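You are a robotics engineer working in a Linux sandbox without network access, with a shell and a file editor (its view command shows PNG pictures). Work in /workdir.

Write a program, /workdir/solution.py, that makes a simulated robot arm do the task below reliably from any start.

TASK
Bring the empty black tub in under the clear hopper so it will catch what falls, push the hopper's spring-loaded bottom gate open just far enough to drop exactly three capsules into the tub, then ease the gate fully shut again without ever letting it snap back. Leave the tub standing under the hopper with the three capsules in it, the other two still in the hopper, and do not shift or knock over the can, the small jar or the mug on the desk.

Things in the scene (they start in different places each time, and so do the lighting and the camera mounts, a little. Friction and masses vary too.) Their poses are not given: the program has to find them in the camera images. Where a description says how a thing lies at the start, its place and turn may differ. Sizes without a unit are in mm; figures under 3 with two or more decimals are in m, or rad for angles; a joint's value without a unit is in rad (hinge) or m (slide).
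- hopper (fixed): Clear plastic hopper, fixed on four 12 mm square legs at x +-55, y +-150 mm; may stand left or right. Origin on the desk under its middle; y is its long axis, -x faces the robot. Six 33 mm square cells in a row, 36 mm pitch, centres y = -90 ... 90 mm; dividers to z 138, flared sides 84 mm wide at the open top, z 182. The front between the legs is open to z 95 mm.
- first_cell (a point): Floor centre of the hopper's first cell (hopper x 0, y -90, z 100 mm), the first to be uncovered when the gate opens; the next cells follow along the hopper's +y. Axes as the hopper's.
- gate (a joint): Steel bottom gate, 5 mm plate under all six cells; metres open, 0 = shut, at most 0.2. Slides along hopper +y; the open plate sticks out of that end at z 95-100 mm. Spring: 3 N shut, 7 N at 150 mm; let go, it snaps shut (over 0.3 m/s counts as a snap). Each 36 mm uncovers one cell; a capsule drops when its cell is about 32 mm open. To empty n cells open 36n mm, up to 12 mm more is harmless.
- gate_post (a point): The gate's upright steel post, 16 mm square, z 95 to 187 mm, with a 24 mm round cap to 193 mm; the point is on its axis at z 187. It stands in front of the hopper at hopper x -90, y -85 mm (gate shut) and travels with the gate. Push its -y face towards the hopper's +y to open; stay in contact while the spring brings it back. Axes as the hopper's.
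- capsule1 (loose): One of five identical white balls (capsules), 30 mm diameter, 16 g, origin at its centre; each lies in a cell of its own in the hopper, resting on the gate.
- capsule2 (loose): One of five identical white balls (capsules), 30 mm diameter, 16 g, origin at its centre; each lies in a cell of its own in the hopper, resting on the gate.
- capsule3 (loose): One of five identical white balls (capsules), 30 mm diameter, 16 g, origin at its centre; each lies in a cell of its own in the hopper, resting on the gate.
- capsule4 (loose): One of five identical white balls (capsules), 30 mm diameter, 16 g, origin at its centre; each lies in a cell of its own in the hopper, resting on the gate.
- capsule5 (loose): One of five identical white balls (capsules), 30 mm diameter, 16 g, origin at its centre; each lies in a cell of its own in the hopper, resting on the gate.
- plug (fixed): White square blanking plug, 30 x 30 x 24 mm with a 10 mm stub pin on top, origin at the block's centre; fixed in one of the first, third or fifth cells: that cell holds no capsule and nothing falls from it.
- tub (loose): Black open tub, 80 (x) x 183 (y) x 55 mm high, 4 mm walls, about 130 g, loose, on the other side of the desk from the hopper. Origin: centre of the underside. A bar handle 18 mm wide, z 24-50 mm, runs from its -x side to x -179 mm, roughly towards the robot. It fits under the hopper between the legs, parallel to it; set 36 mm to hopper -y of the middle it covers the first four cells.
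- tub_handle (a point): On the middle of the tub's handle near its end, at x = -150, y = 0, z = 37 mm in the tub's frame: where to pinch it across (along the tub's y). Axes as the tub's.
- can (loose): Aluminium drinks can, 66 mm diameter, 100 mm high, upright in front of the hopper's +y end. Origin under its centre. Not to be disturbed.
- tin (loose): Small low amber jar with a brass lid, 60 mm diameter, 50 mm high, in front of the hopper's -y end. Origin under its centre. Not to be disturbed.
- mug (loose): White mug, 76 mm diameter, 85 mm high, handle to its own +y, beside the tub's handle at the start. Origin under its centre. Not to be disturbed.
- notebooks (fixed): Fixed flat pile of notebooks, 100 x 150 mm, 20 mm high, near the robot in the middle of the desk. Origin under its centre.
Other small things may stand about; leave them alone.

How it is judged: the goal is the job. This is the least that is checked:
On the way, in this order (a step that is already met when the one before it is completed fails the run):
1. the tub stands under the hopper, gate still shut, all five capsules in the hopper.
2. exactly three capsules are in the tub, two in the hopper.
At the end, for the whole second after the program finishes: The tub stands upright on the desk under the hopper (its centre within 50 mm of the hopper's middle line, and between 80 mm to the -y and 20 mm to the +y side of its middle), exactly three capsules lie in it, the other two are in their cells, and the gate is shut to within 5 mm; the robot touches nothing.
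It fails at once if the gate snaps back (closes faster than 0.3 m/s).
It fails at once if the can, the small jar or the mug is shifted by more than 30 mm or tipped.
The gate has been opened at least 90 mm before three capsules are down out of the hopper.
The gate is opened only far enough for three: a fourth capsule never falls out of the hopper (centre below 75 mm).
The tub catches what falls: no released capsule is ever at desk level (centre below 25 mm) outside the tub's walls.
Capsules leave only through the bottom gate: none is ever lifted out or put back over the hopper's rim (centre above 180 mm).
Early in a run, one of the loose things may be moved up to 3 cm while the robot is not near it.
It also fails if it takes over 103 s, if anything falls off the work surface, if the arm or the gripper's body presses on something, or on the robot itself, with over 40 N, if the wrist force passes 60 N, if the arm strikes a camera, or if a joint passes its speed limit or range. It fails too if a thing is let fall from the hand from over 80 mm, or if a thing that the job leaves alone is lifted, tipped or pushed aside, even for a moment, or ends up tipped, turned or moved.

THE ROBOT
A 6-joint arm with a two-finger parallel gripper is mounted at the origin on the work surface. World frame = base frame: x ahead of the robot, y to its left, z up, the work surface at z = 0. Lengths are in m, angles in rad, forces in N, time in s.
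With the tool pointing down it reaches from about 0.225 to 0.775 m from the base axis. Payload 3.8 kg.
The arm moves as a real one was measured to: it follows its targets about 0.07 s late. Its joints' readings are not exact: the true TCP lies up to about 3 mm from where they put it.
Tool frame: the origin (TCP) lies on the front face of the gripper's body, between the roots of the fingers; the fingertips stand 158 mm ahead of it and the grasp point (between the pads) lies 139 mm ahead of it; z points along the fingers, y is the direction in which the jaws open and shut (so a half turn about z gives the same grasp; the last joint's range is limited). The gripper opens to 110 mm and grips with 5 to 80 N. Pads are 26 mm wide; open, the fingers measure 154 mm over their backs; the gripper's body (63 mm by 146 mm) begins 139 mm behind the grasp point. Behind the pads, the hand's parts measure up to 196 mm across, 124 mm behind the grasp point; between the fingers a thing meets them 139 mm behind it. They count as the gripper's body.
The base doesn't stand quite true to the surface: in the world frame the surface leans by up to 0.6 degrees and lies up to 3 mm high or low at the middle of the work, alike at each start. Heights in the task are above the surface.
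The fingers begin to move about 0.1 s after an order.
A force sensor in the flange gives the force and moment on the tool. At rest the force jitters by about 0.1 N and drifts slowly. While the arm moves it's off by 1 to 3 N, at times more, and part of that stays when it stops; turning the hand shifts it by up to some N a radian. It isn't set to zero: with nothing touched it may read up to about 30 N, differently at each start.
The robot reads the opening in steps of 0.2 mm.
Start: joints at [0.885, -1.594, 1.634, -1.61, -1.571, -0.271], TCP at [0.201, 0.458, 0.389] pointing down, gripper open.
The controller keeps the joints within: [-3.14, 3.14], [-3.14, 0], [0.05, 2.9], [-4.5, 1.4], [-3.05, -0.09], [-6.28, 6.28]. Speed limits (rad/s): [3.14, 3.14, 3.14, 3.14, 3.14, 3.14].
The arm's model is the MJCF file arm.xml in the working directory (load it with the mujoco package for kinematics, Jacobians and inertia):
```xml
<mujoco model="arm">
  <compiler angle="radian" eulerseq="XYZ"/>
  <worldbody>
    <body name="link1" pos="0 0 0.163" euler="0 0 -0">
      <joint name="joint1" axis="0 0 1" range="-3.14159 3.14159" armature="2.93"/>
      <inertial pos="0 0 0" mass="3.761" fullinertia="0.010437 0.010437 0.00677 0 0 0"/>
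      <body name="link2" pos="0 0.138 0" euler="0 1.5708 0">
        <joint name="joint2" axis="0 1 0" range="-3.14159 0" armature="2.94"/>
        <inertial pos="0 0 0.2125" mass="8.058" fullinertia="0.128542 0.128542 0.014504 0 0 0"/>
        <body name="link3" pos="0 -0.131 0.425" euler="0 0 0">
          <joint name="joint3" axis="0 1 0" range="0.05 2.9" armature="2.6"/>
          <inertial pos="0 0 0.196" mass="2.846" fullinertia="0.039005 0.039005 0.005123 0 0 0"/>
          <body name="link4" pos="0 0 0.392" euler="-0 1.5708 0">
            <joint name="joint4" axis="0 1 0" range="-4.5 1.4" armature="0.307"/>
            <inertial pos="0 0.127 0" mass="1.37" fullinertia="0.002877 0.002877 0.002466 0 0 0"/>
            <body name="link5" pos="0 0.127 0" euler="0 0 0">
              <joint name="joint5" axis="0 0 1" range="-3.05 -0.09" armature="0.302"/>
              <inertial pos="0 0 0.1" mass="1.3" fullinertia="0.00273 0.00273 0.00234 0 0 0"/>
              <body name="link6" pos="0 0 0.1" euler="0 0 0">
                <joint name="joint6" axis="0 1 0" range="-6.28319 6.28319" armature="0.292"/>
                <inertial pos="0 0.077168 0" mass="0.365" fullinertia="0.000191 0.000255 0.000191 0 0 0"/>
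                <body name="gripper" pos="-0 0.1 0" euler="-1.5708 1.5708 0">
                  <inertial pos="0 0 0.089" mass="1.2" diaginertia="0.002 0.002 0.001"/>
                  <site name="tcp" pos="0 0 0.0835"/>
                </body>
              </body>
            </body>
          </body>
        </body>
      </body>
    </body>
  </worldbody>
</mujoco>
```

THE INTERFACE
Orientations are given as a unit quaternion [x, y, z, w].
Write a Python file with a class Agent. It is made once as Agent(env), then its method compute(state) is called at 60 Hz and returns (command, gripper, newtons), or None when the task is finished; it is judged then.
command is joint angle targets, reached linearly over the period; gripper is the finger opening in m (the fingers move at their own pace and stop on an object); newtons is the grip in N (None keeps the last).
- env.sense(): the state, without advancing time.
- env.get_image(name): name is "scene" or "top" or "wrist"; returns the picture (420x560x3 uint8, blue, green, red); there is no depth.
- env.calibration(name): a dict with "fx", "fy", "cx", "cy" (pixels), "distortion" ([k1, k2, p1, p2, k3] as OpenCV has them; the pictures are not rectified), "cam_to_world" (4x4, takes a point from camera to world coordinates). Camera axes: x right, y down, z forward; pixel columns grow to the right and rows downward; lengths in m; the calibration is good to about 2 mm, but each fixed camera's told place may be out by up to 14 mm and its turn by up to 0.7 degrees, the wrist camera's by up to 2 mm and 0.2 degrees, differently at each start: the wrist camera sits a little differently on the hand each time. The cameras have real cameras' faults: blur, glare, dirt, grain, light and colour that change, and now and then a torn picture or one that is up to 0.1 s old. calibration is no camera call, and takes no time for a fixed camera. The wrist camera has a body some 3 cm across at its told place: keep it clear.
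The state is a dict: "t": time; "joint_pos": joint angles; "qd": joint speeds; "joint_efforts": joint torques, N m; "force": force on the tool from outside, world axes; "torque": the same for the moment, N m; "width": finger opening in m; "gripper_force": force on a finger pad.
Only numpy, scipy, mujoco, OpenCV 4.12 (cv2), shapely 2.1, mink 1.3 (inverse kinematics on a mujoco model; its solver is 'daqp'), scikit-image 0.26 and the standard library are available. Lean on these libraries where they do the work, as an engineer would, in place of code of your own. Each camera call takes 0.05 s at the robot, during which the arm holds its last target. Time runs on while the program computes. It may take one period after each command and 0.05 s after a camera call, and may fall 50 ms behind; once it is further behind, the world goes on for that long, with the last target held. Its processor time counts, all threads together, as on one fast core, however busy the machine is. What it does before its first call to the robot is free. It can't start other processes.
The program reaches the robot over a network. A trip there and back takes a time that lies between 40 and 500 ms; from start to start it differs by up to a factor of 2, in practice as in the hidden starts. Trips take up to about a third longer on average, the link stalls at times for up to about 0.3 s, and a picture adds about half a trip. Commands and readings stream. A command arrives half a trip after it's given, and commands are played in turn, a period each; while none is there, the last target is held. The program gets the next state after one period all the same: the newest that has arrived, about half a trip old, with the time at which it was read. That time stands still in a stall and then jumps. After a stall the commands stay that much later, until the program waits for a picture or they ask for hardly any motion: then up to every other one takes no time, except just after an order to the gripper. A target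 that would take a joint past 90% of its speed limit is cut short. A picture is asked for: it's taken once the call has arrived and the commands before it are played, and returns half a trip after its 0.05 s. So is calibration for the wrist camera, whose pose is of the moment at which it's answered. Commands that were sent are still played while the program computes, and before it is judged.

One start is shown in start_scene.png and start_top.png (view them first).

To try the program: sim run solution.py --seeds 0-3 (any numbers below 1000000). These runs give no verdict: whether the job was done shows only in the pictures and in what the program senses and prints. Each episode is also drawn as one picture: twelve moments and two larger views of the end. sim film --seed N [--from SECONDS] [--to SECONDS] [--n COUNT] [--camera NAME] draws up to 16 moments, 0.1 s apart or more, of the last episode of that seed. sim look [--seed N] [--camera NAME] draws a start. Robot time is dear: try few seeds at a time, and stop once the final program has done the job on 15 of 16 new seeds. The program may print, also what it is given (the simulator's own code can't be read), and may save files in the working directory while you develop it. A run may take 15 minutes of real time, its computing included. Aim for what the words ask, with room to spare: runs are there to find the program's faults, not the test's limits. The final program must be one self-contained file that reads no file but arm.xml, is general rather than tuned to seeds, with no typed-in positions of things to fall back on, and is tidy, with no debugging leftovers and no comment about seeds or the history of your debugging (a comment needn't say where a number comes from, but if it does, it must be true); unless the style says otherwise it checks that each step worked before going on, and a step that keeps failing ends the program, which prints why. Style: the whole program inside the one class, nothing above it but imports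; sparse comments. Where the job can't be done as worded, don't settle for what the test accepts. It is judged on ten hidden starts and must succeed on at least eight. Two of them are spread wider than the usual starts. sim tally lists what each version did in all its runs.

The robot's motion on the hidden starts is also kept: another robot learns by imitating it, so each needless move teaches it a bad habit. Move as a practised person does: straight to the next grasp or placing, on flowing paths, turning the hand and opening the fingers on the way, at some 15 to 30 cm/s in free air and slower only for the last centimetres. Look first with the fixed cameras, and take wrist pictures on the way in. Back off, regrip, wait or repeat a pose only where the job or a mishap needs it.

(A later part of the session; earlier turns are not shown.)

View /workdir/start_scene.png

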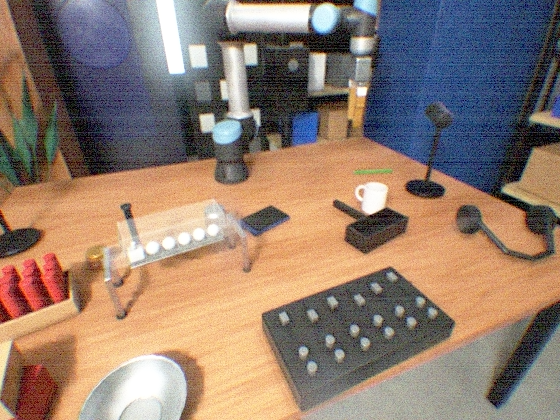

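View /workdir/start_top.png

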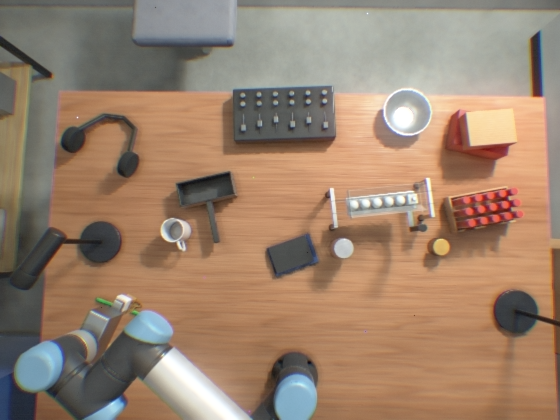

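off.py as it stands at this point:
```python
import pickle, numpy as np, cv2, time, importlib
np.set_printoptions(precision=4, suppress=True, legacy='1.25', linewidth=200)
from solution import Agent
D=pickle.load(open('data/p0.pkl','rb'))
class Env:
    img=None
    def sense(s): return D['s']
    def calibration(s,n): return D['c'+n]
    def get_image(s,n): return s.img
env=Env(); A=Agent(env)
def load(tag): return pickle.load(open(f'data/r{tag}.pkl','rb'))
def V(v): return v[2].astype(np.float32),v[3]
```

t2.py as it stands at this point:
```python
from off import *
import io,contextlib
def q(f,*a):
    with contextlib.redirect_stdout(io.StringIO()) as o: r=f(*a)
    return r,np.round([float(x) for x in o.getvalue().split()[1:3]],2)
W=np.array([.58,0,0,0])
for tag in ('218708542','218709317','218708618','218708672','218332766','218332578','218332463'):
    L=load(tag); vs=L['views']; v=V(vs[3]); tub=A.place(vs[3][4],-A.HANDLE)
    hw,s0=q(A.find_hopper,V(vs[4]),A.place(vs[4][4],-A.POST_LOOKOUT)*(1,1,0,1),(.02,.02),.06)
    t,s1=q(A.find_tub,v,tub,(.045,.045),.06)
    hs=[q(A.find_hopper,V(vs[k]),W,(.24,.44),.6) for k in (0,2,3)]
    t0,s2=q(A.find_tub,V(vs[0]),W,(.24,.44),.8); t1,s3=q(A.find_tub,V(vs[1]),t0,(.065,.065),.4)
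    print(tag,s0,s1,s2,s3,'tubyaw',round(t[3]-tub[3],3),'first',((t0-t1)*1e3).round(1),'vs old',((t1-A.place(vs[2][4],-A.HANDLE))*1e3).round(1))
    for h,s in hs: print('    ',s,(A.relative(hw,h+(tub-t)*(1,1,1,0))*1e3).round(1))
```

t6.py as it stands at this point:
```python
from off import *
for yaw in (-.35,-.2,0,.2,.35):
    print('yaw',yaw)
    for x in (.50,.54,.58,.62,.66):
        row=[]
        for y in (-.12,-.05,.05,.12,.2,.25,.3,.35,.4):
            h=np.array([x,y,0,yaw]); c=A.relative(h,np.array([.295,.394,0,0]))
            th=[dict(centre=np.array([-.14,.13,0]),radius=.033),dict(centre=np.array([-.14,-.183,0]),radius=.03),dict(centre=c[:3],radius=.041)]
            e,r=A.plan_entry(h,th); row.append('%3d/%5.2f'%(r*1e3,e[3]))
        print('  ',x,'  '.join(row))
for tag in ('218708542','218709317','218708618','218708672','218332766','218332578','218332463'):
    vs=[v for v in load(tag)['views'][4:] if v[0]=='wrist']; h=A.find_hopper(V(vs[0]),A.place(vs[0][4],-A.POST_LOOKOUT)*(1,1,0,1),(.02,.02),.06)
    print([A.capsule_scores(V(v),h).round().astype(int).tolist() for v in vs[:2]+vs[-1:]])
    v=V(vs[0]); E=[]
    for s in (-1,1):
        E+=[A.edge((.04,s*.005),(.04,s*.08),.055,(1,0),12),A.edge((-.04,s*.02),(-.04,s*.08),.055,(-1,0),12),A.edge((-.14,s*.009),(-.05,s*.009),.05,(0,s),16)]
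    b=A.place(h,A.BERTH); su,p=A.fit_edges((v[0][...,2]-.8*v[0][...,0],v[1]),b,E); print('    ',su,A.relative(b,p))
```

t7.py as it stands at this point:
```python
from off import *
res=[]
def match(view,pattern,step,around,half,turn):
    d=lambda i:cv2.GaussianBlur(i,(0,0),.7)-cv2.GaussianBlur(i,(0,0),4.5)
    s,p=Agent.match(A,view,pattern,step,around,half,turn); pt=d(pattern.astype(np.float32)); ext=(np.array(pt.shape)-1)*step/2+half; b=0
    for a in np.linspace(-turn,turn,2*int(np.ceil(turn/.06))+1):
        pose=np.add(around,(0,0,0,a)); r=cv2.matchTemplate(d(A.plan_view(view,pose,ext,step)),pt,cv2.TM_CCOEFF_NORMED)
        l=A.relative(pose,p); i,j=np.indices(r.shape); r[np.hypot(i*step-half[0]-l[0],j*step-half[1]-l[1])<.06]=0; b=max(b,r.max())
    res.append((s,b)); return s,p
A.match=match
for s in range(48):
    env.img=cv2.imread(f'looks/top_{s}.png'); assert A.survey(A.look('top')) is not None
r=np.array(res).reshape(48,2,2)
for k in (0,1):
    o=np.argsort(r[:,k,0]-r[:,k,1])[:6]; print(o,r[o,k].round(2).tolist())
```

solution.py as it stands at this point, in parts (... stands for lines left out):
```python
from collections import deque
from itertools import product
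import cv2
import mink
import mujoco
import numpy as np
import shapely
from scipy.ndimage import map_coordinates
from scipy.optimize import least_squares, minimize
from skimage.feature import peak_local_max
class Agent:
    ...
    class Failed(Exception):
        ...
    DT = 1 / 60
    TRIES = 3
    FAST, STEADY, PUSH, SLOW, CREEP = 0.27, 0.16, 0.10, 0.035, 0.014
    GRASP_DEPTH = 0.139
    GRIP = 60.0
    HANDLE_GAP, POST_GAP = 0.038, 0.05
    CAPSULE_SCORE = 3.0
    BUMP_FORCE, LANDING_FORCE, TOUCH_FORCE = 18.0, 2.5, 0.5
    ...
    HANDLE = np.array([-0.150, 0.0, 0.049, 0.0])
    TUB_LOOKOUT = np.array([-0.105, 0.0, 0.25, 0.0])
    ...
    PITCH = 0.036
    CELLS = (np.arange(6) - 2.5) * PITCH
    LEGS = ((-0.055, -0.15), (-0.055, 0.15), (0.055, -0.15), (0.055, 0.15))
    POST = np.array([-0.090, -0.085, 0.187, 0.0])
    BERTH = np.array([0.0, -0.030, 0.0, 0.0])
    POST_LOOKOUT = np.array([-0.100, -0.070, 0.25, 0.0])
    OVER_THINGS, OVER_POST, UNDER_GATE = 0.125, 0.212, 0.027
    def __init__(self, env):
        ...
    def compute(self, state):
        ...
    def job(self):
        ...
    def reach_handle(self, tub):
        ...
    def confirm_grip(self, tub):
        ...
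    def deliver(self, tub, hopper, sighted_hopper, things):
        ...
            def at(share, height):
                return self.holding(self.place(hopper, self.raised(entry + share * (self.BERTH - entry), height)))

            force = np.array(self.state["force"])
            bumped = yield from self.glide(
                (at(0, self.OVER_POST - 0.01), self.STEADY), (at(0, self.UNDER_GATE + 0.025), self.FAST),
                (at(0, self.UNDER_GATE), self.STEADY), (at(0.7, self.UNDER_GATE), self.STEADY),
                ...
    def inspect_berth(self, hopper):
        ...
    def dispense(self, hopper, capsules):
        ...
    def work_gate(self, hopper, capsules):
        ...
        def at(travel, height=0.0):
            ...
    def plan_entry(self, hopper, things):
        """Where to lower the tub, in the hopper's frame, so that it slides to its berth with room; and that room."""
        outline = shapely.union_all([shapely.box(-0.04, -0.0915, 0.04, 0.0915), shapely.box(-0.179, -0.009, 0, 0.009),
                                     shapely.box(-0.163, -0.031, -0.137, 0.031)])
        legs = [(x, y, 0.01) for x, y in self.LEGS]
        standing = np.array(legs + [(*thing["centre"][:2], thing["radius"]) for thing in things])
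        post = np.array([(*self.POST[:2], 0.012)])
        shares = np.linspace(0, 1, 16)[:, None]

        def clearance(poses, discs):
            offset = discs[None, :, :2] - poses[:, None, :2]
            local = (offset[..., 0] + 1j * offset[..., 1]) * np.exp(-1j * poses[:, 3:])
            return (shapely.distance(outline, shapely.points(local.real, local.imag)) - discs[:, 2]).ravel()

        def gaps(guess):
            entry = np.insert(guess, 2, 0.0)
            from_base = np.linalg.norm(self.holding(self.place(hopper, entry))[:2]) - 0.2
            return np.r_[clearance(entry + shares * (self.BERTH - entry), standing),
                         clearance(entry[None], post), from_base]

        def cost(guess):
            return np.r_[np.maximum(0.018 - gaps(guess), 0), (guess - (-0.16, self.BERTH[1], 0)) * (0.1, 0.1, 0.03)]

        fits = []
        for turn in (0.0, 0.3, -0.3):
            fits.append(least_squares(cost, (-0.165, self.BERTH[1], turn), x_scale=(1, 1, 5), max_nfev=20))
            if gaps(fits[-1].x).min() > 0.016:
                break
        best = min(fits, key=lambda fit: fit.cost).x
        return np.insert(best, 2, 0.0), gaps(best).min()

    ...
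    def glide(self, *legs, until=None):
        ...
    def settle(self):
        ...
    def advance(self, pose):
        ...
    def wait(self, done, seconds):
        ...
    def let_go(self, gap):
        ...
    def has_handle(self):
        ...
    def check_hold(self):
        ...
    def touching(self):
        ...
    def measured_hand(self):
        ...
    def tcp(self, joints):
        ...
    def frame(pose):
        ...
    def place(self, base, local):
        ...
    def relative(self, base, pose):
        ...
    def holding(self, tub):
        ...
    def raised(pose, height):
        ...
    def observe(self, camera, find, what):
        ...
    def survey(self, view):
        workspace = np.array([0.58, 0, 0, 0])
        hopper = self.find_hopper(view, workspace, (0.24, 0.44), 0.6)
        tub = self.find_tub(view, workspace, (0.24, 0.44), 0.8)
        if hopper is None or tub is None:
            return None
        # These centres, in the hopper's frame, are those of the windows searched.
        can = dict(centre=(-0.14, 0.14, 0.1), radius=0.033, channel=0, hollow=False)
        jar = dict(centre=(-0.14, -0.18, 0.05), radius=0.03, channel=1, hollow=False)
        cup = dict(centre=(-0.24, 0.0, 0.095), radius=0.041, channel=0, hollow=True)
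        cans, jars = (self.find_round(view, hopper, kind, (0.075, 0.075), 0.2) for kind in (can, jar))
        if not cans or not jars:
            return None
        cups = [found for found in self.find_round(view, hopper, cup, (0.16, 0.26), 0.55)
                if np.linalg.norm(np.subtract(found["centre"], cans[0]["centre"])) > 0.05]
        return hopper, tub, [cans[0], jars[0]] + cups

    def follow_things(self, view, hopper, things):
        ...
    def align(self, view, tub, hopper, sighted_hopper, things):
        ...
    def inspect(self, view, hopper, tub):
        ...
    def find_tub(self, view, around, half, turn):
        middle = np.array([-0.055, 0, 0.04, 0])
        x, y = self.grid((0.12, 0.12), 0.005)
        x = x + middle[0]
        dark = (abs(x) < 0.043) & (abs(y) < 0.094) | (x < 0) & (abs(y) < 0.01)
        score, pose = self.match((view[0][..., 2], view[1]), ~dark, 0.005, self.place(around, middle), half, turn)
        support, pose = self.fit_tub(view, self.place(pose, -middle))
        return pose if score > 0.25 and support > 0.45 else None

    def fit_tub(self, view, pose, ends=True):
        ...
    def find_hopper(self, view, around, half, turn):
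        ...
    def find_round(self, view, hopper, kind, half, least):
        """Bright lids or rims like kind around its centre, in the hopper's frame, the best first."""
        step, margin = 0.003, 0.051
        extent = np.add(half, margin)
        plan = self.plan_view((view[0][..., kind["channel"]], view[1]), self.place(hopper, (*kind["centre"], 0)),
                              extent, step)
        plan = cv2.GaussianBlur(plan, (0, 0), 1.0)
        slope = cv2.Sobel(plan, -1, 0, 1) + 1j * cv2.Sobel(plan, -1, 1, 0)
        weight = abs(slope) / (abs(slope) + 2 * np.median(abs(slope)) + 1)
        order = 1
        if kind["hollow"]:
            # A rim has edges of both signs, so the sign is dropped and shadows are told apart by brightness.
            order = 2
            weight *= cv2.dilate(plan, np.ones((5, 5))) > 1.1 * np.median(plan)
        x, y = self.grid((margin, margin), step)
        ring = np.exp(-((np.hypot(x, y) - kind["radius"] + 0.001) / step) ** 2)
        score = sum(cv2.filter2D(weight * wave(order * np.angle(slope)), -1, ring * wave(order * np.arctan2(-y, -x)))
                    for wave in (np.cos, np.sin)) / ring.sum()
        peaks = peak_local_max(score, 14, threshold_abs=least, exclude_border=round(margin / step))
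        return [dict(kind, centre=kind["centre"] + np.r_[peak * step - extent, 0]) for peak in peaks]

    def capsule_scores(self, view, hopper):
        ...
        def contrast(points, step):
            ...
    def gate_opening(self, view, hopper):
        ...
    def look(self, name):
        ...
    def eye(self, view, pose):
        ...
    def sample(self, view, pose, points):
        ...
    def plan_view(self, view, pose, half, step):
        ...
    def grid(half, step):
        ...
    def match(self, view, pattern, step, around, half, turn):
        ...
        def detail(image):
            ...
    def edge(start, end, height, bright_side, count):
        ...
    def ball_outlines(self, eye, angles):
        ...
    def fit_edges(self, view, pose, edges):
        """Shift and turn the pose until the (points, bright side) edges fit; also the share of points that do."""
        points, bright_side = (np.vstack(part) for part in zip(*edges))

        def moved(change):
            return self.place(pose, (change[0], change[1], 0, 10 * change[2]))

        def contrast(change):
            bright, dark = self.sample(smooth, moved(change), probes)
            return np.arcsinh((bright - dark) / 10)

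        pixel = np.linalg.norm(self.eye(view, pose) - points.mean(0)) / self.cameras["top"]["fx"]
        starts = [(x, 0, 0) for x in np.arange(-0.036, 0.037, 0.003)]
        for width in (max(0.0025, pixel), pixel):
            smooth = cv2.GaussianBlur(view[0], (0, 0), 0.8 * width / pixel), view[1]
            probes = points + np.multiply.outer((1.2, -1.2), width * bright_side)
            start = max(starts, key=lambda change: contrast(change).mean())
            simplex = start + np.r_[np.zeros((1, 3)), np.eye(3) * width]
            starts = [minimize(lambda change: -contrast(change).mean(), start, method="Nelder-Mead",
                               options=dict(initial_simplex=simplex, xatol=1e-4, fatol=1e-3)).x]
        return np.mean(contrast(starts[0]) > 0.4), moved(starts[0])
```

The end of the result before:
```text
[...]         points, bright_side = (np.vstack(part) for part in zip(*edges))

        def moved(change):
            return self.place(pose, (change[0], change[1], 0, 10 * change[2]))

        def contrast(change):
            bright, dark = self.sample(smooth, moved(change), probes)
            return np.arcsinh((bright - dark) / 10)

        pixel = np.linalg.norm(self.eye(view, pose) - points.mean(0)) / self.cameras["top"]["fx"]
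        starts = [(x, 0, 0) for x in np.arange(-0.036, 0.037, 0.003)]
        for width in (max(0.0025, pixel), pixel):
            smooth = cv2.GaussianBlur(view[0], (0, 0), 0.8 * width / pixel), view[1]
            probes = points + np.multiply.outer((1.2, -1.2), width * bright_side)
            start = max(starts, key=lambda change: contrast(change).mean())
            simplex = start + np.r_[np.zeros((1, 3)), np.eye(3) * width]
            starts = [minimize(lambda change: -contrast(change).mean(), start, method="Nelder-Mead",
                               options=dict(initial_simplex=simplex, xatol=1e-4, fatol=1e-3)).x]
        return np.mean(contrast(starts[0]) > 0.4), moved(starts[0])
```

```bash
cd /workdir; for s in $(seq 48 119); do f=$(sim look --seed $s --camera top | sed 's/picture: //'); cp $f looks/top_$s.png; done
cat > t8.py <<'E'
from off import *
x,y=A.grid((.12,.12),.005); x=x-.055
pat=~((abs(x)<.043)&(abs(y)<.094)|(x<0)&(abs(y)<.01))
def run(img,P,coarse=4.5):
    d=lambda i:cv2.GaussianBlur(i,(0,0),.7)-cv2.GaussianBlur(i,(0,0),coarse)
    pt=d(pat.astype(np.float32)); half=np.array((.24,.44)); ext=.12+half; C=[]
    for a in np.linspace(-.8,.8,29):
        pose=np.array([.525,0,.04,a]); r=cv2.matchTemplate(d(A.plan_view((img,P),pose,ext,.005)),pt,cv2.TM_CCOEFF_NORMED)
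        for _ in range(2):
            _,m,_,(j,i)=cv2.minMaxLoc(r); C.append((m,A.place(pose,(i*.005-half[0]+.055,j*.005-half[1],0,0)))); cv2.circle(r,(j,i),14,0,-1)
    C.sort(key=lambda c:-c[0]); b=C[0]; n=next(c for c in C if np.linalg.norm(c[1][:2]-b[1][:2])>.07)
    return b,n
F=dict(R=lambda i:i[...,2],RB=lambda i:i[...,2]-.8*i[...,0],RB5=lambda i:i[...,2]-.5*i[...,0],log=lambda i:np.log(i[...,2]+10),
 clip=lambda i:np.minimum(i[...,2],.7*np.median(i[100:350,100:480,2])),clipRB=lambda i:np.minimum(i[...,2]-.5*i[...,0],.65*np.median((i[...,2]-.5*i[...,0])[100:350,100:480])),
 ratio=lambda i:(i[...,2]-i[...,0])/(i[...,2]+i[...,0]+30))
R={k:[] for k in F}
for s in range(120):
    env.img=cv2.imread(f'looks/top_{s}.png'); v=A.look('top')
    o={k:run(np.ascontiguousarray(f(v[0]),np.float32),v[1]) for k,f in F.items()}
    med=np.median([b[1] for b,n in o.values()],0)
    for k,(b,n) in o.items(): R[k].append((b[0]-n[0] if np.linalg.norm((b[1]-med)[:2])<.03 else -1,b[0],s,*n[1][:2]))
for k in R: print(k,np.round(sorted(R[k])[:5],2).tolist())
E
python t8.py
```

```text
R [[-1.0, 0.56, 95.0, 0.67, 0.36], [0.07, 0.46, 14.0, 0.55, -0.15], [0.09, 0.49, 94.0, 0.53, -0.15], [0.1, 0.51, 46.0, 0.53, 0.26], [0.1, 0.53, 99.0, 0.46, 0.15]]
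RB [[0.14, 0.58, 116.0, 0.8, 0.18], [0.18, 0.59, 20.0, 0.67, -0.27], [0.18, 0.6, 1.0, 0.8, -0.01], [0.2, 0.71, 95.0, 0.6, 0.33], [0.21, 0.6, 74.0, 0.51, -0.31]]
RB5 [[0.12, 0.66, 95.0, 0.59, 0.33], [0.15, 0.59, 74.0, 0.51, -0.23], [0.16, 0.58, 116.0, 0.8, 0.18], [0.17, 0.62, 24.0, 0.45, -0.26], [0.18, 0.6, 14.0, 0.55, -0.15]]
log [[0.04, 0.57, 95.0, 0.58, 0.33], [0.11, 0.51, 94.0, 0.53, -0.15], [0.13, 0.52, 14.0, 0.55, -0.15], [0.14, 0.56, 46.0, 0.53, 0.26], [0.14, 0.52, 37.0, 0.43, 0.39]]
clip [[-1.0, 0.41, 116.0, 0.43, 0.44], [-1.0, 0.61, 39.0, 0.62, 0.16], [-1.0, 0.72, 22.0, 0.66, 0.11], [-1.0, 0.77, 7.0, 0.64, 0.14], [-1.0, 0.78, 9.0, 0.62, 0.27]]
clipRB [[-1.0, 0.81, 38.0, 0.59, -0.27], [-1.0, 0.86, 1.0, 0.59, 0.16], [-1.0, 0.86, 79.0, 0.64, 0.28], [-1.0, 0.89, 49.0, 0.59, -0.14], [0.0, 0.74, 14.0, 0.33, -0.19]]
ratio [[0.17, 0.59, 116.0, 0.36, 0.12], [0.22, 0.78, 9.0, 0.67, -0.03], [0.22, 0.65, 1.0, 0.8, -0.01], [0.23, 0.66, 39.0, 0.34, 0.12], [0.24, 0.76, 71.0, 0.82, 0.04]]
```

```bash
cd /workdir; python - <<'E'
s=open('solution.py').read()
s=s.replace('''        dark = (abs(x) < 0.043) & (abs(y) < 0.094) | (x < 0) & (abs(y) < 0.01)
        score, pose = self.match((view[0][..., 2], view[1]), ~dark, 0.005, self.place(around, middle), half, turn)
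''','''        shape = (abs(x) < 0.043) & (abs(y) < 0.094) | (x < 0) & (abs(y) < 0.01)
        blue, _, red = cv2.split(view[0])
        greyness = (blue - red) / (blue + red + 30), view[1]
        score, pose = self.match(greyness, shape, 0.005, self.place(around, middle), half, turn)
''')
open('solution.py','w').write(s)
E
cat > t9.py <<'E'
from off import *
res=[]
def match(view,pattern,step,around,half,turn):
    d=lambda i:cv2.GaussianBlur(i,(0,0),.7)-cv2.GaussianBlur(i,(0,0),4.5)
    s,p=Agent.match(A,view,pattern,step,around,half,turn); pt=d(pattern.astype(np.float32)); ext=(np.array(pt.shape)-1)*step/2+half; b=0
    for a in np.linspace(-turn,turn,2*int(np.ceil(turn/.06))+1):
        pose=np.add(around,(0,0,0,a)); r=cv2.matchTemplate(d(A.plan_view(view,pose,ext,step)),pt,cv2.TM_CCOEFF_NORMED)
        l=A.relative(pose,p); i,j=np.indices(r.shape); r[np.hypot(i*step-half[0]-l[0],j*step-half[1]-l[1])<.025]=0; b=max(b,r.max())
    res.append((s,b)); return s,p
A.match=match; sup=[]
def fe(*a): r=Agent.fit_edges(A,*a); sup.append(r[0]); return r
A.fit_edges=fe; out=[]
for s in range(120):
    env.img=cv2.imread(f'looks/top_{s}.png'); v=A.look('top'); h,t,th=A.survey(v); e,room=A.plan_entry(h,th)
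    if abs(e[3])>.01 or room<.016 or abs(e[1]+.03)>.003 or len(th)>3: print(s,e,round(room,3),[(x['centre'][:2]*1e3).round().tolist() for x in th])
    if s>=48:
        a=A.plan_view(v,A.raised(A.place(h,(-.12,0,0,0)),.1),(.2,.25),.0025).clip(0,255).astype(np.uint8)
        for x in th: cv2.circle(a,(int((x['centre'][1]+.25)/.0025),int((x['centre'][0]+.32)/.0025)),int(x['radius']/.0025),(0,255,0))
        for y in A.CELLS: cv2.circle(a,(round((y+.25)/.0025),128),2,(255,0,0))
        b=A.plan_view(v,A.raised(t,.05),(.2,.25),.0025).clip(0,255).astype(np.uint8)[:102]; cv2.rectangle(b,(63,64),(137,96),(0,255,0))
        out.append(cv2.putText(np.vstack([a,b]),str(s),(2,12),0,.45,(255,0,0)))
r=np.array(res).reshape(-1,2,2); sup=np.array(sup).reshape(-1,2)
for k in (0,1):
    o=np.argsort(r[:,k,0]-r[:,k,1])[:6]; print(o,r[o,k].round(2).tolist(),'min score',r[:,k,0].min(),'min support',np.sort(sup[:,k])[:4],np.argsort(sup[:,k])[:4])
cv2.imwrite('m.png',np.vstack([np.hstack(out[i:i+9]) for i in range(0,72,9)]))
E
python t9.py; cat > t2.py <<'E'
from off import *
W=np.array([.58,0,0,0])
for tag in ('218708542','218709317','218708618','218708672','218332766','218332578','218332463','219160575','219162425','219160781','219160521'):
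    L=load(tag); vs=L['views']; v=V(vs[3]); tub=A.place(vs[3][4],-A.HANDLE)
    hw=A.find_hopper(V(vs[4]),A.place(vs[4][4],-A.POST_LOOKOUT)*(1,1,0,1),(.02,.02),.06)
    h0,t0,th=A.survey(V(vs[0])); t1=A.find_tub(V(vs[1]),t0+(.015,-.015,0,0),(.065,.065),.4)
    h,_=A.align(v,tub,h0+(t1-t0+(.02,.02,0,0))*(1,1,0,0),h0,th)
    print(tag,((t1-A.place(vs[2][4],-A.HANDLE))*1e3).round(1),(A.relative(hw,h)*1e3).round(1))
E
python t2.py
```

View /workdir/m.png

```text
2 [-0.1712 -0.0345  0.      0.1979] 0.017 [[-125.0, 131.0], [-128.0, -183.0], [-286.0, 34.0]]
6 [-0.16 -0.03  0.    0.  ] 0.018 [[-134.0, 131.0], [-125.0, -189.0], [-109.0, -260.0], [-394.0, 196.0]]
11 [-0.1656 -0.0346  0.      0.122 ] 0.017 [[-131.0, 119.0], [-122.0, -183.0], [-274.0, 43.0]]
23 [-0.1706 -0.0343  0.      0.1874] 0.017 [[-131.0, 122.0], [-131.0, -183.0], [-292.0, 34.0]]
49 [-0.16 -0.03  0.    0.  ] 0.018 [[-122.0, 131.0], [-134.0, -189.0], [-256.0, -239.0], [-352.0, 226.0]]
56 [-0.16 -0.03  0.    0.  ] 0.018 [[-146.0, 131.0], [-134.0, -180.0], [-166.0, -242.0], [-292.0, 193.0]]
70 [-0.1725 -0.035   0.      0.2201] 0.016 [[-113.0, 134.0], [-131.0, -180.0], [-328.0, 22.0]]
84 [-0.16 -0.03  0.    0.  ] 0.018 [[-119.0, 137.0], [-134.0, -180.0], [-268.0, -215.0], [-367.0, 232.0]]
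90 [-0.0549 -0.0086  0.      0.5691] 0.017 [[-137.0, 119.0], [-89.0, -120.0], [-400.0, 244.0]]
[119   1  56  18 109 103] [[0.56, 0.52], [0.58, 0.52], [0.51, 0.44], [0.52, 0.43], [0.56, 0.47], [0.62, 0.52]] min score 0.5086274743080139 min support [0.7248 0.7326 0.7481 0.7636] [ 56 119  18  41]
[116   9   1  39  71  34] [[0.59, 0.42], [0.78, 0.56], [0.65, 0.43], [0.66, 0.43], [0.76, 0.52], [0.75, 0.51]] min score 0.591000497341156 min support [0.6071 0.6696 0.6875 0.7232] [ 99 109  70 106]
218708542 [-3.9  1.4  2.   0.3] [ 5.9  2.   0.  11.2]
218709317 [ -3.4  -0.6   2.  -22.3] [  3.8  -0.2   0.  -20.7]
218708618 [3.1 0.9 2.  5.2] [-3.   3.6  0.  -2.3]
218708672 [0.5 1.6 2.  2.1] [-0.7  1.5  0.  -2.1]
218332766 [2.1 1.3 2.  0.1] [ -1.   -1.9   0.  -14.9]
218332578 [-2.5  2.2  2.   0.8] [ 0.4  0.3  0.  -7.5]
218332463 [3.1 1.1 2.  1.7] [-1.1  2.7  0.  -6.8]
219160575 [-0.  -0.1  0.  -0.4] [  1.5  -0.9   0.  -18.8]
219162425 [ 0.   0.   0.  -0.3] [ 3.5  0.3  0.  -3.9]
219160781 [-0.   0.1  0.   0.7] [ 1.5  2.   0.  -6.2]
219160521 [-0. -0.  0. -0.] [ 2.7  0.7  0.  -8.9]
```

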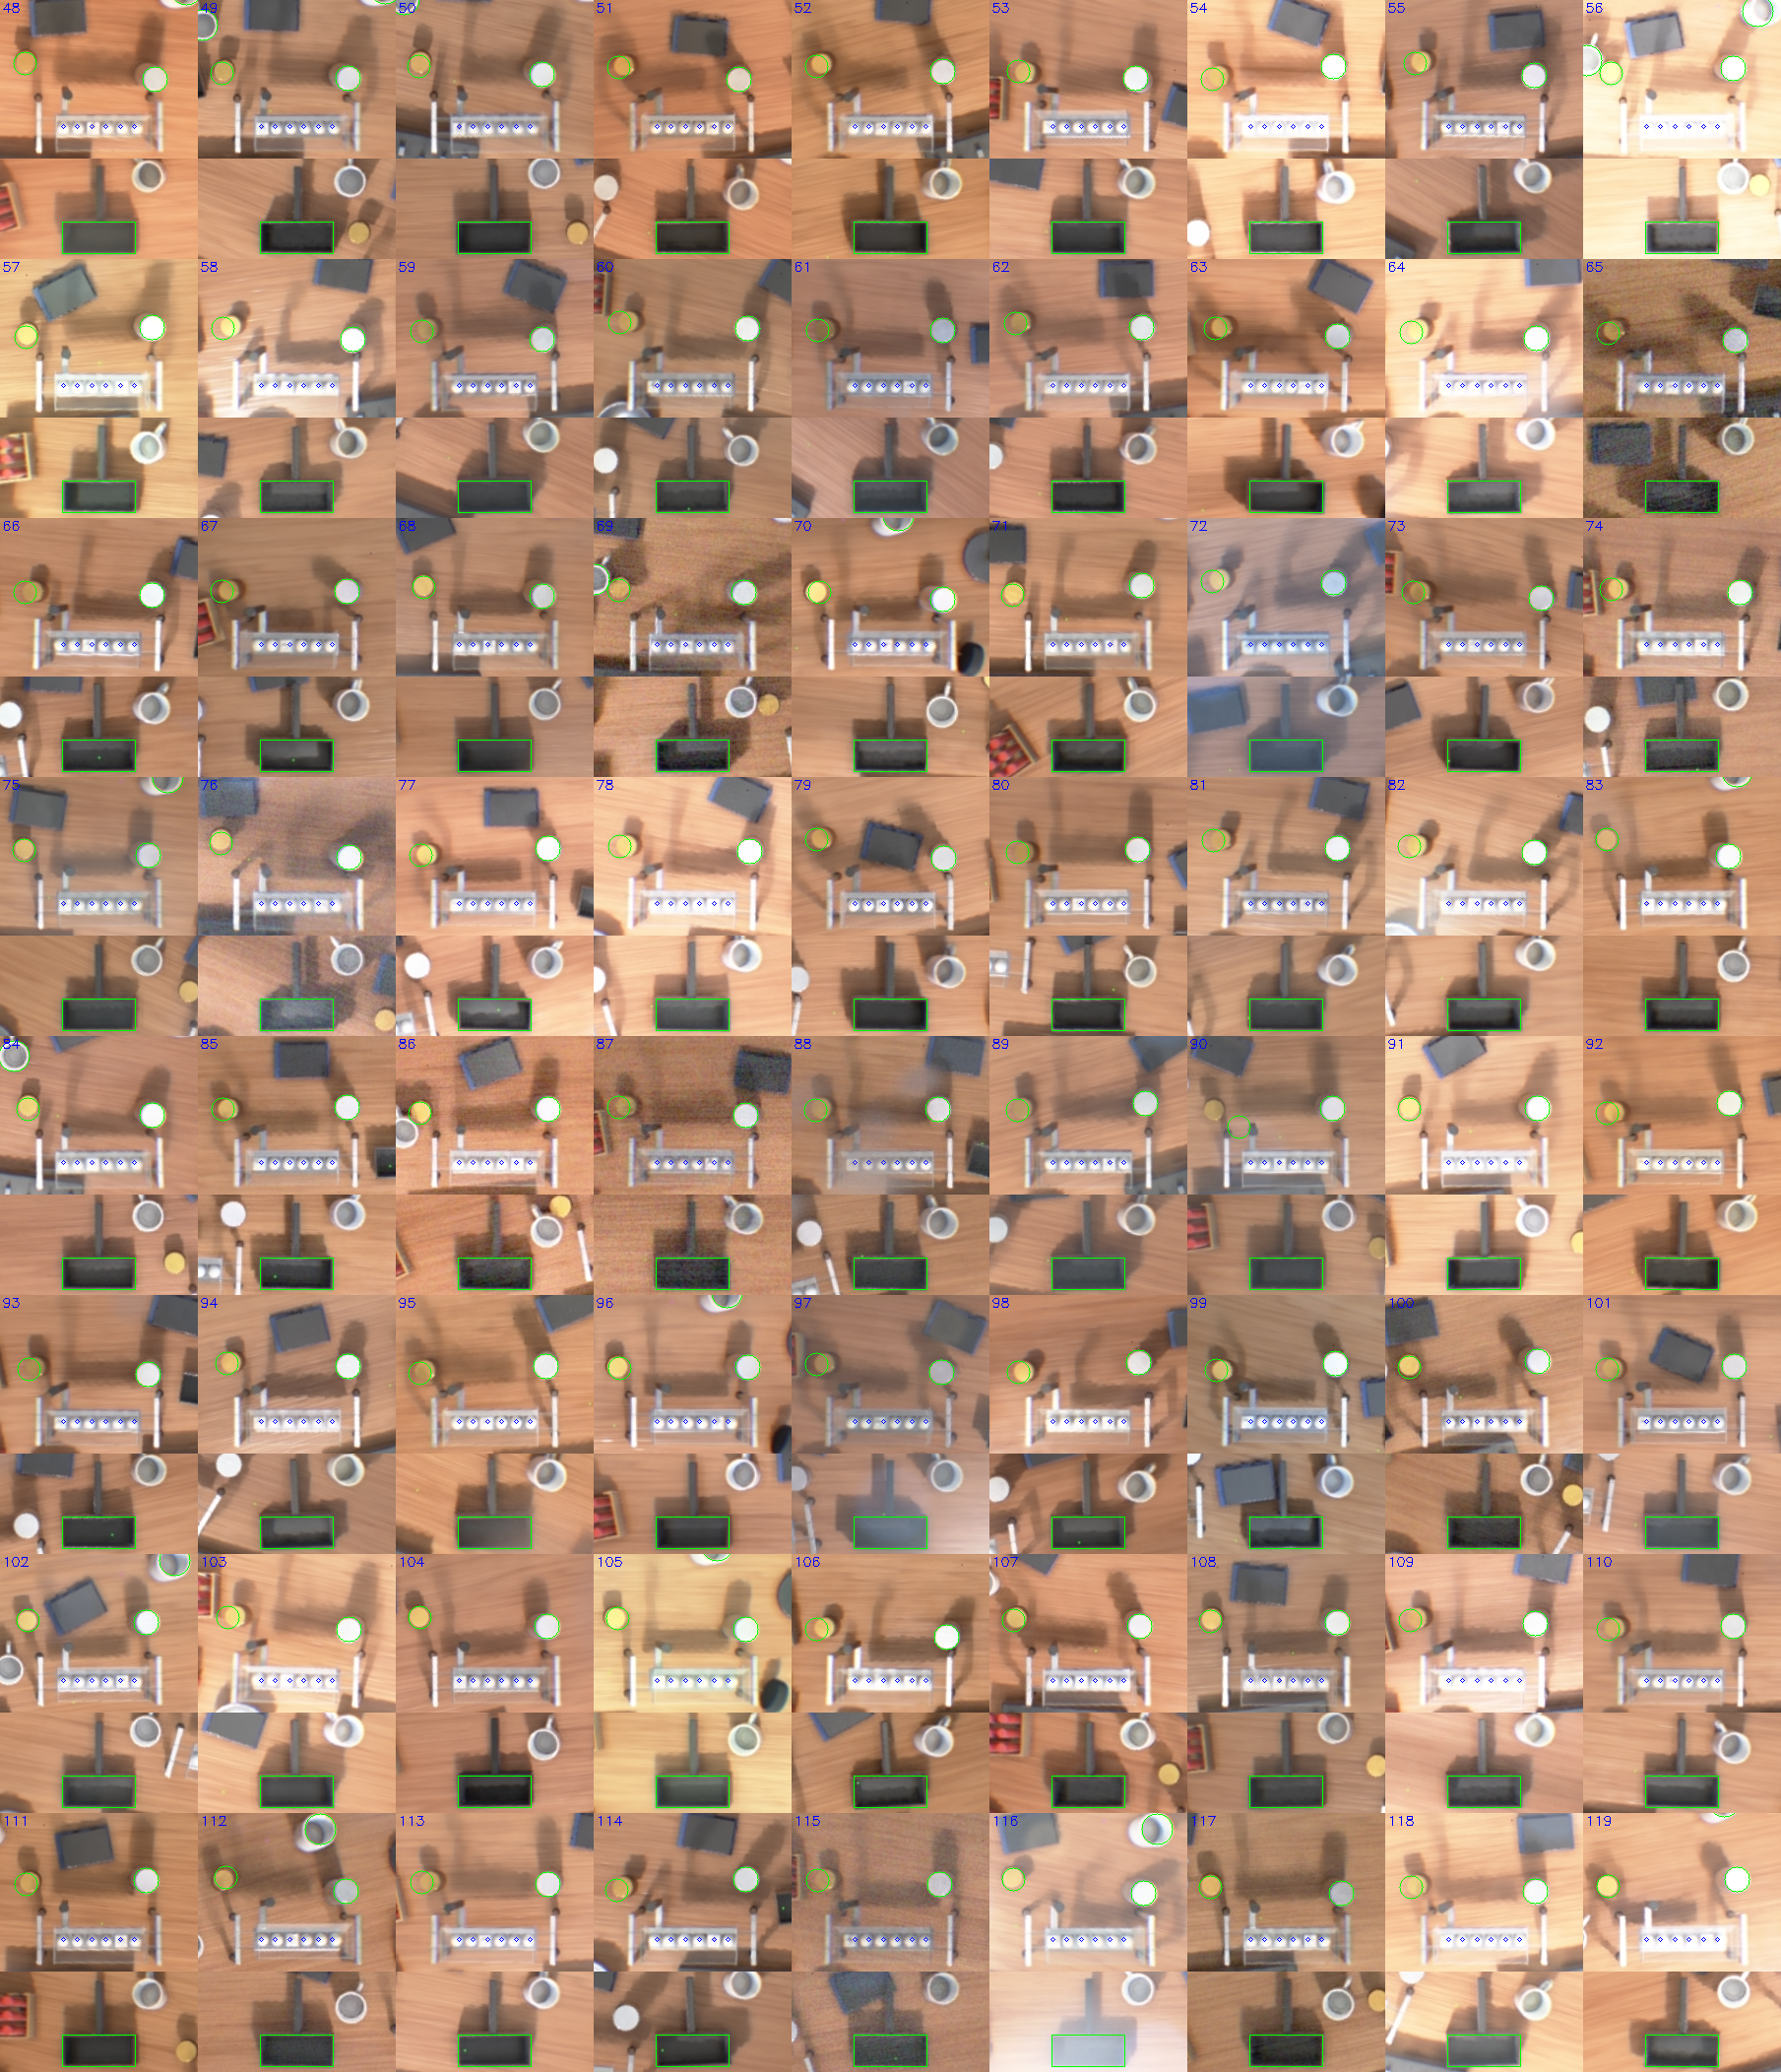

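```bash
cd /workdir; python - <<'E'
s=open('solution.py').read()
s=s.replace("channel=0, hollow=False","mix=(1, 0, 0), hollow=False").replace("channel=1, hollow=False","mix=(-0.8, 1, 0), hollow=False").replace("channel=0, hollow=True","mix=(1, 0, 0), hollow=True")
s=s.replace('''        plan = self.plan_view((view[0][..., kind["channel"]], view[1]), self.place(hopper, (*kind["centre"], 0)),
                              extent, step)
        plan = cv2.GaussianBlur(plan, (0, 0), 1.0)
''','''        plan = self.plan_view(view, self.place(hopper, (*kind["centre"], 0)), extent, step)
        plan = cv2.GaussianBlur(plan @ np.float32(kind["mix"]), (0, 0), 1.0)
''')
s=s.replace("# These centres, in the hopper's frame, are those of the windows searched.","# Each kind has a search window, centred in the hopper's frame, and a colour mix in which it is bright.")
s=s.replace("(0.075, 0.075), 0.2)","(0.066, 0.066), 0.2)")
s=s.replace("x_scale=(1, 1, 5), max_nfev=20))","x_scale=(1, 1, 5), max_nfev=20,\n                                      bounds=((-0.26, -0.1, -0.5), (-0.155, 0.05, 0.5))))")
s=s.replace("at(0.7, self.UNDER_GATE)","at(0.85, self.UNDER_GATE)")
s=s.replace("        starts = [(x, 0, 0) for x in np.arange(-0.036, 0.037, 0.003)]","        # The coarse match may be out along x, or by a whole cell along y.\n        starts = list(product(np.arange(-0.036, 0.037, 0.003), (-self.PITCH, 0, self.PITCH), [0]))")
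open('solution.py','w').write(s)
E
cat > t10.py <<'E'
from off import *
H=[]
for s in range(120):
    env.img=cv2.imread(f'looks/top_{s}.png'); v=A.look('top'); h,t,th=A.survey(v); e,room=A.plan_entry(h,th); H.append((v,h,th))
    if abs(e[3])>.01 or room<.016 or abs(e[1]+.03)>.003 or e[0]>-.159: print(s,e,round(room,3),[(x['centre'][:2]*1e3).round().tolist() for x in th])
for k in (0,1):
    c=np.array([th[k]['centre'] for v,h,th in H]); print(c.min(0),c.max(0))
for mix in ((0,1,0),(-.5,1,0),(-.8,1,0),(-.5,1,-.3)):
    out=[]
    for s,(v,h,th) in enumerate(H):
        k=dict(th[1],centre=(-.14,-.18,.05),mix=mix)
        lv=[l for l in np.arange(.2,.95,.05) if len(A.find_round(v,h,k,(.066,.066),l))>0]; l2=[l for l in lv if len(A.find_round(v,h,k,(.066,.066),l))>1]
        out.append((round(max(lv,default=0),2),round(max(l2,default=0),2),s))
    print(mix,sorted(out,key=lambda o:o[0]-max(o[1],.2))[:6],max(o[1] for o in out))
E
python t10.py; python t2.py; python t6.py | head -30
```

```text
2 [-0.1712 -0.0345  0.      0.1979] 0.017 [[-125.0, 131.0], [-128.0, -183.0], [-286.0, 34.0]]
11 [-0.1656 -0.0346  0.      0.122 ] 0.017 [[-131.0, 119.0], [-125.0, -183.0], [-274.0, 43.0]]
23 [-0.1706 -0.0343  0.      0.1874] 0.017 [[-131.0, 122.0], [-131.0, -183.0], [-292.0, 34.0]]
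70 [-0.1725 -0.035   0.      0.2201] 0.016 [[-113.0, 134.0], [-131.0, -180.0], [-328.0, 22.0]]
[-0.155  0.119  0.1  ] [-0.11   0.149  0.1  ]
[-0.161 -0.192  0.05 ] [-0.119 -0.177  0.05 ]
(0, 1, 0) [(0.4, 0.4, 48), (0.4, 0.4, 90), (0.35, 0.3, 9), (0.3, 0.25, 56), (0.45, 0.4, 89), (0.4, 0.35, 28)] 0.4
(-0.5, 1, 0) [(0.5, 0.4, 11), (0.5, 0.4, 28), (0.5, 0.4, 48), (0.55, 0.4, 89), (0.55, 0.4, 90), (0.55, 0.35, 81)] 0.4
(-0.8, 1, 0) [(0.4, 0.2, 11), (0.65, 0.45, 28), (0.65, 0.45, 89), (0.65, 0.4, 48), (0.65, 0.4, 111), (0.5, 0, 9)] 0.45
(-0.5, 1, -0.3) [(0.5, 0.4, 11), (0.5, 0.25, 9), (0.65, 0.35, 48), (0.75, 0.4, 23), (0.7, 0.35, 28), (0.6, 0.25, 31)] 0.4
218708542 [-3.9  1.4  2.   0.3] [ 5.9  2.   0.  11.2]
218709317 [ -3.4  -0.6   2.  -22.3] [  3.8  -0.2   0.  -20.7]
218708618 [3.1 0.9 2.  5.2] [-3.   3.6  0.  -2.3]
218708672 [0.5 1.6 2.  2.1] [-0.7  1.5  0.  -2.1]
218332766 [2.1 1.3 2.  0.1] [ -1.   -1.9   0.  -14.9]
218332578 [-2.5  2.2  2.   0.8] [ 0.4  0.3  0.  -7.5]
218332463 [3.1 1.1 2.  1.7] [-1.1  2.7  0.  -6.8]
219160575 [-0.  -0.1  0.  -0.4] [  1.5  -0.9   0.  -18.8]
219162425 [ 0.   0.   0.  -0.3] [ 3.5  0.3  0.  -3.9]
219160781 [-0.   0.1  0.   0.7] [ 1.5  2.   0.  -6.2]
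219160521 [-0. -0.  0. -0.] [ 2.7  0.7  0.  -8.9]
yaw -0.35
   0.5  16/-0.11   17/-0.05   18/ 0.00   18/ 0.00   18/ 0.00   13/-0.08  -25/ 0.20  -41/-0.50  -41/ 0.01
   0.54  18/ 0.00   18/ 0.00   18/ 0.00   18/ 0.00   18/ 0.00   17/ 0.06   -8/ 0.40  -18/-0.50  -12/-0.05
   0.58  18/ 0.00   18/ 0.00   18/ 0.00   18/ 0.00   18/ 0.00   17/ 0.13    6/ 0.48   14/-0.48   17/-0.05
   0.62  18/ 0.00   18/ 0.00   18/ 0.00   18/ 0.00   18/ 0.00   16/ 0.17   16/-0.48   16/-0.21   17/-0.00
   0.66  18/ 0.00   18/ 0.00   18/ 0.00   18/ 0.00   18/ 0.00   18/-0.00   15/-0.12   17/-0.04   18/ 0.00
yaw -0.2
   0.5  13/-0.03   14/-0.28   17/-0.03   18/ 0.00   18/ 0.00   15/-0.11   -7/-0.10  -41/ 0.35  -41/-0.50
   0.54  18/ 0.00   18/ 0.00   18/ 0.00   18/ 0.00   18/ 0.00   18/ 0.00   11/ 0.10  -15/ 0.50  -26/-0.50
   0.58  18/ 0.00   18/ 0.00   18/ 0.00   18/ 0.00   18/ 0.00   18/ 0.00   16/ 0.17   -1/ 0.50   12/-0.43
   0.62  18/ 0.00   18/ 0.00   18/ 0.00   18/ 0.00   18/ 0.00   18/ 0.00   16/ 0.17   13/-0.50   16/-0.22
   0.66  18/ 0.00   18/ 0.00   18/ 0.00   18/ 0.00   18/ 0.00   18/ 0.00   16/ 0.01   15/-0.30   17/-0.06
yaw 0
   0.5  18/ 0.00   14/ 0.14   14/-0.28   17/-0.03   18/ 0.00   18/ 0.00   12/-0.41  -18/-0.14  -41/ 0.50
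   0.54  18/ 0.00   18/ 0.00   18/ 0.00   18/ 0.00   18/ 0.00   18/ 0.00   17/-0.03    3/ 0.07  -18/ 0.50
   0.58  18/ 0.00   18/ 0.00   18/ 0.00   18/ 0.00   18/ 0.00   18/ 0.00   18/ 0.00   17/ 0.11    0/ 0.47
   0.62  18/ 0.00   18/ 0.00   18/ 0.00   18/ 0.00   18/ 0.00   18/ 0.00   18/ 0.00   17/ 0.08   14/ 0.43
   0.66  18/ 0.00   18/ 0.00   18/ 0.00   18/ 0.00   18/ 0.00   18/ 0.00   18/ 0.00   18/-0.00   15/ 0.32
yaw 0.2
   0.5  18/ 0.00   18/ 0.00   14/ 0.14   14/-0.19   18/ 0.00   18/ 0.00   18/ 0.00    7/-0.47  -25/-0.10
   0.54  18/ 0.00   18/ 0.00   18/ 0.00   18/ 0.00   18/ 0.00   18/ 0.00   18/ 0.00   15/-0.17    0/ 0.06
   0.58  18/ 0.00   18/ 0.00   18/ 0.00   18/ 0.00   18/ 0.00   18/ 0.00   18/ 0.00   18/ 0.00   17/ 0.06
   0.62  18/ 0.00   18/ 0.00   18/ 0.00   18/ 0.00   18/ 0.00   18/ 0.00   18/ 0.00   18/ 0.00   17/ 0.00
   0.66  18/ 0.00   18/ 0.00   18/ 0.00   18/ 0.00   18/ 0.00   18/ 0.00   18/ 0.00   18/ 0.00   18/ 0.00
yaw 0.35
   0.5  18/ 0.00   18/ 0.00   18/ 0.00   17/-0.00   18/ 0.00   18/ 0.00   18/ 0.00   16/ 0.09   -5/-0.36
   0.54  18/ 0.00   18/ 0.00   18/ 0.00   18/ 0.00   18/ 0.00   18/ 0.00   18/ 0.00   18/ 0.00   14/-0.19
   0.58  18/ 0.00   18/ 0.00   18/ 0.00   18/ 0.00   18/ 0.00   18/ 0.00   18/ 0.00   18/ 0.00   18/ 0.00
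   0.62  18/ 0.00   18/ 0.00   18/ 0.00   18/ 0.00   18/ 0.00   18/ 0.00   18/ 0.00   18/ 0.00   18/ 0.00
   0.66  18/ 0.00   18/ 0.00   18/ 0.00   18/ 0.00   18/ 0.00   18/ 0.00   18/ 0.00   18/ 0.00   18/ 0.00
```

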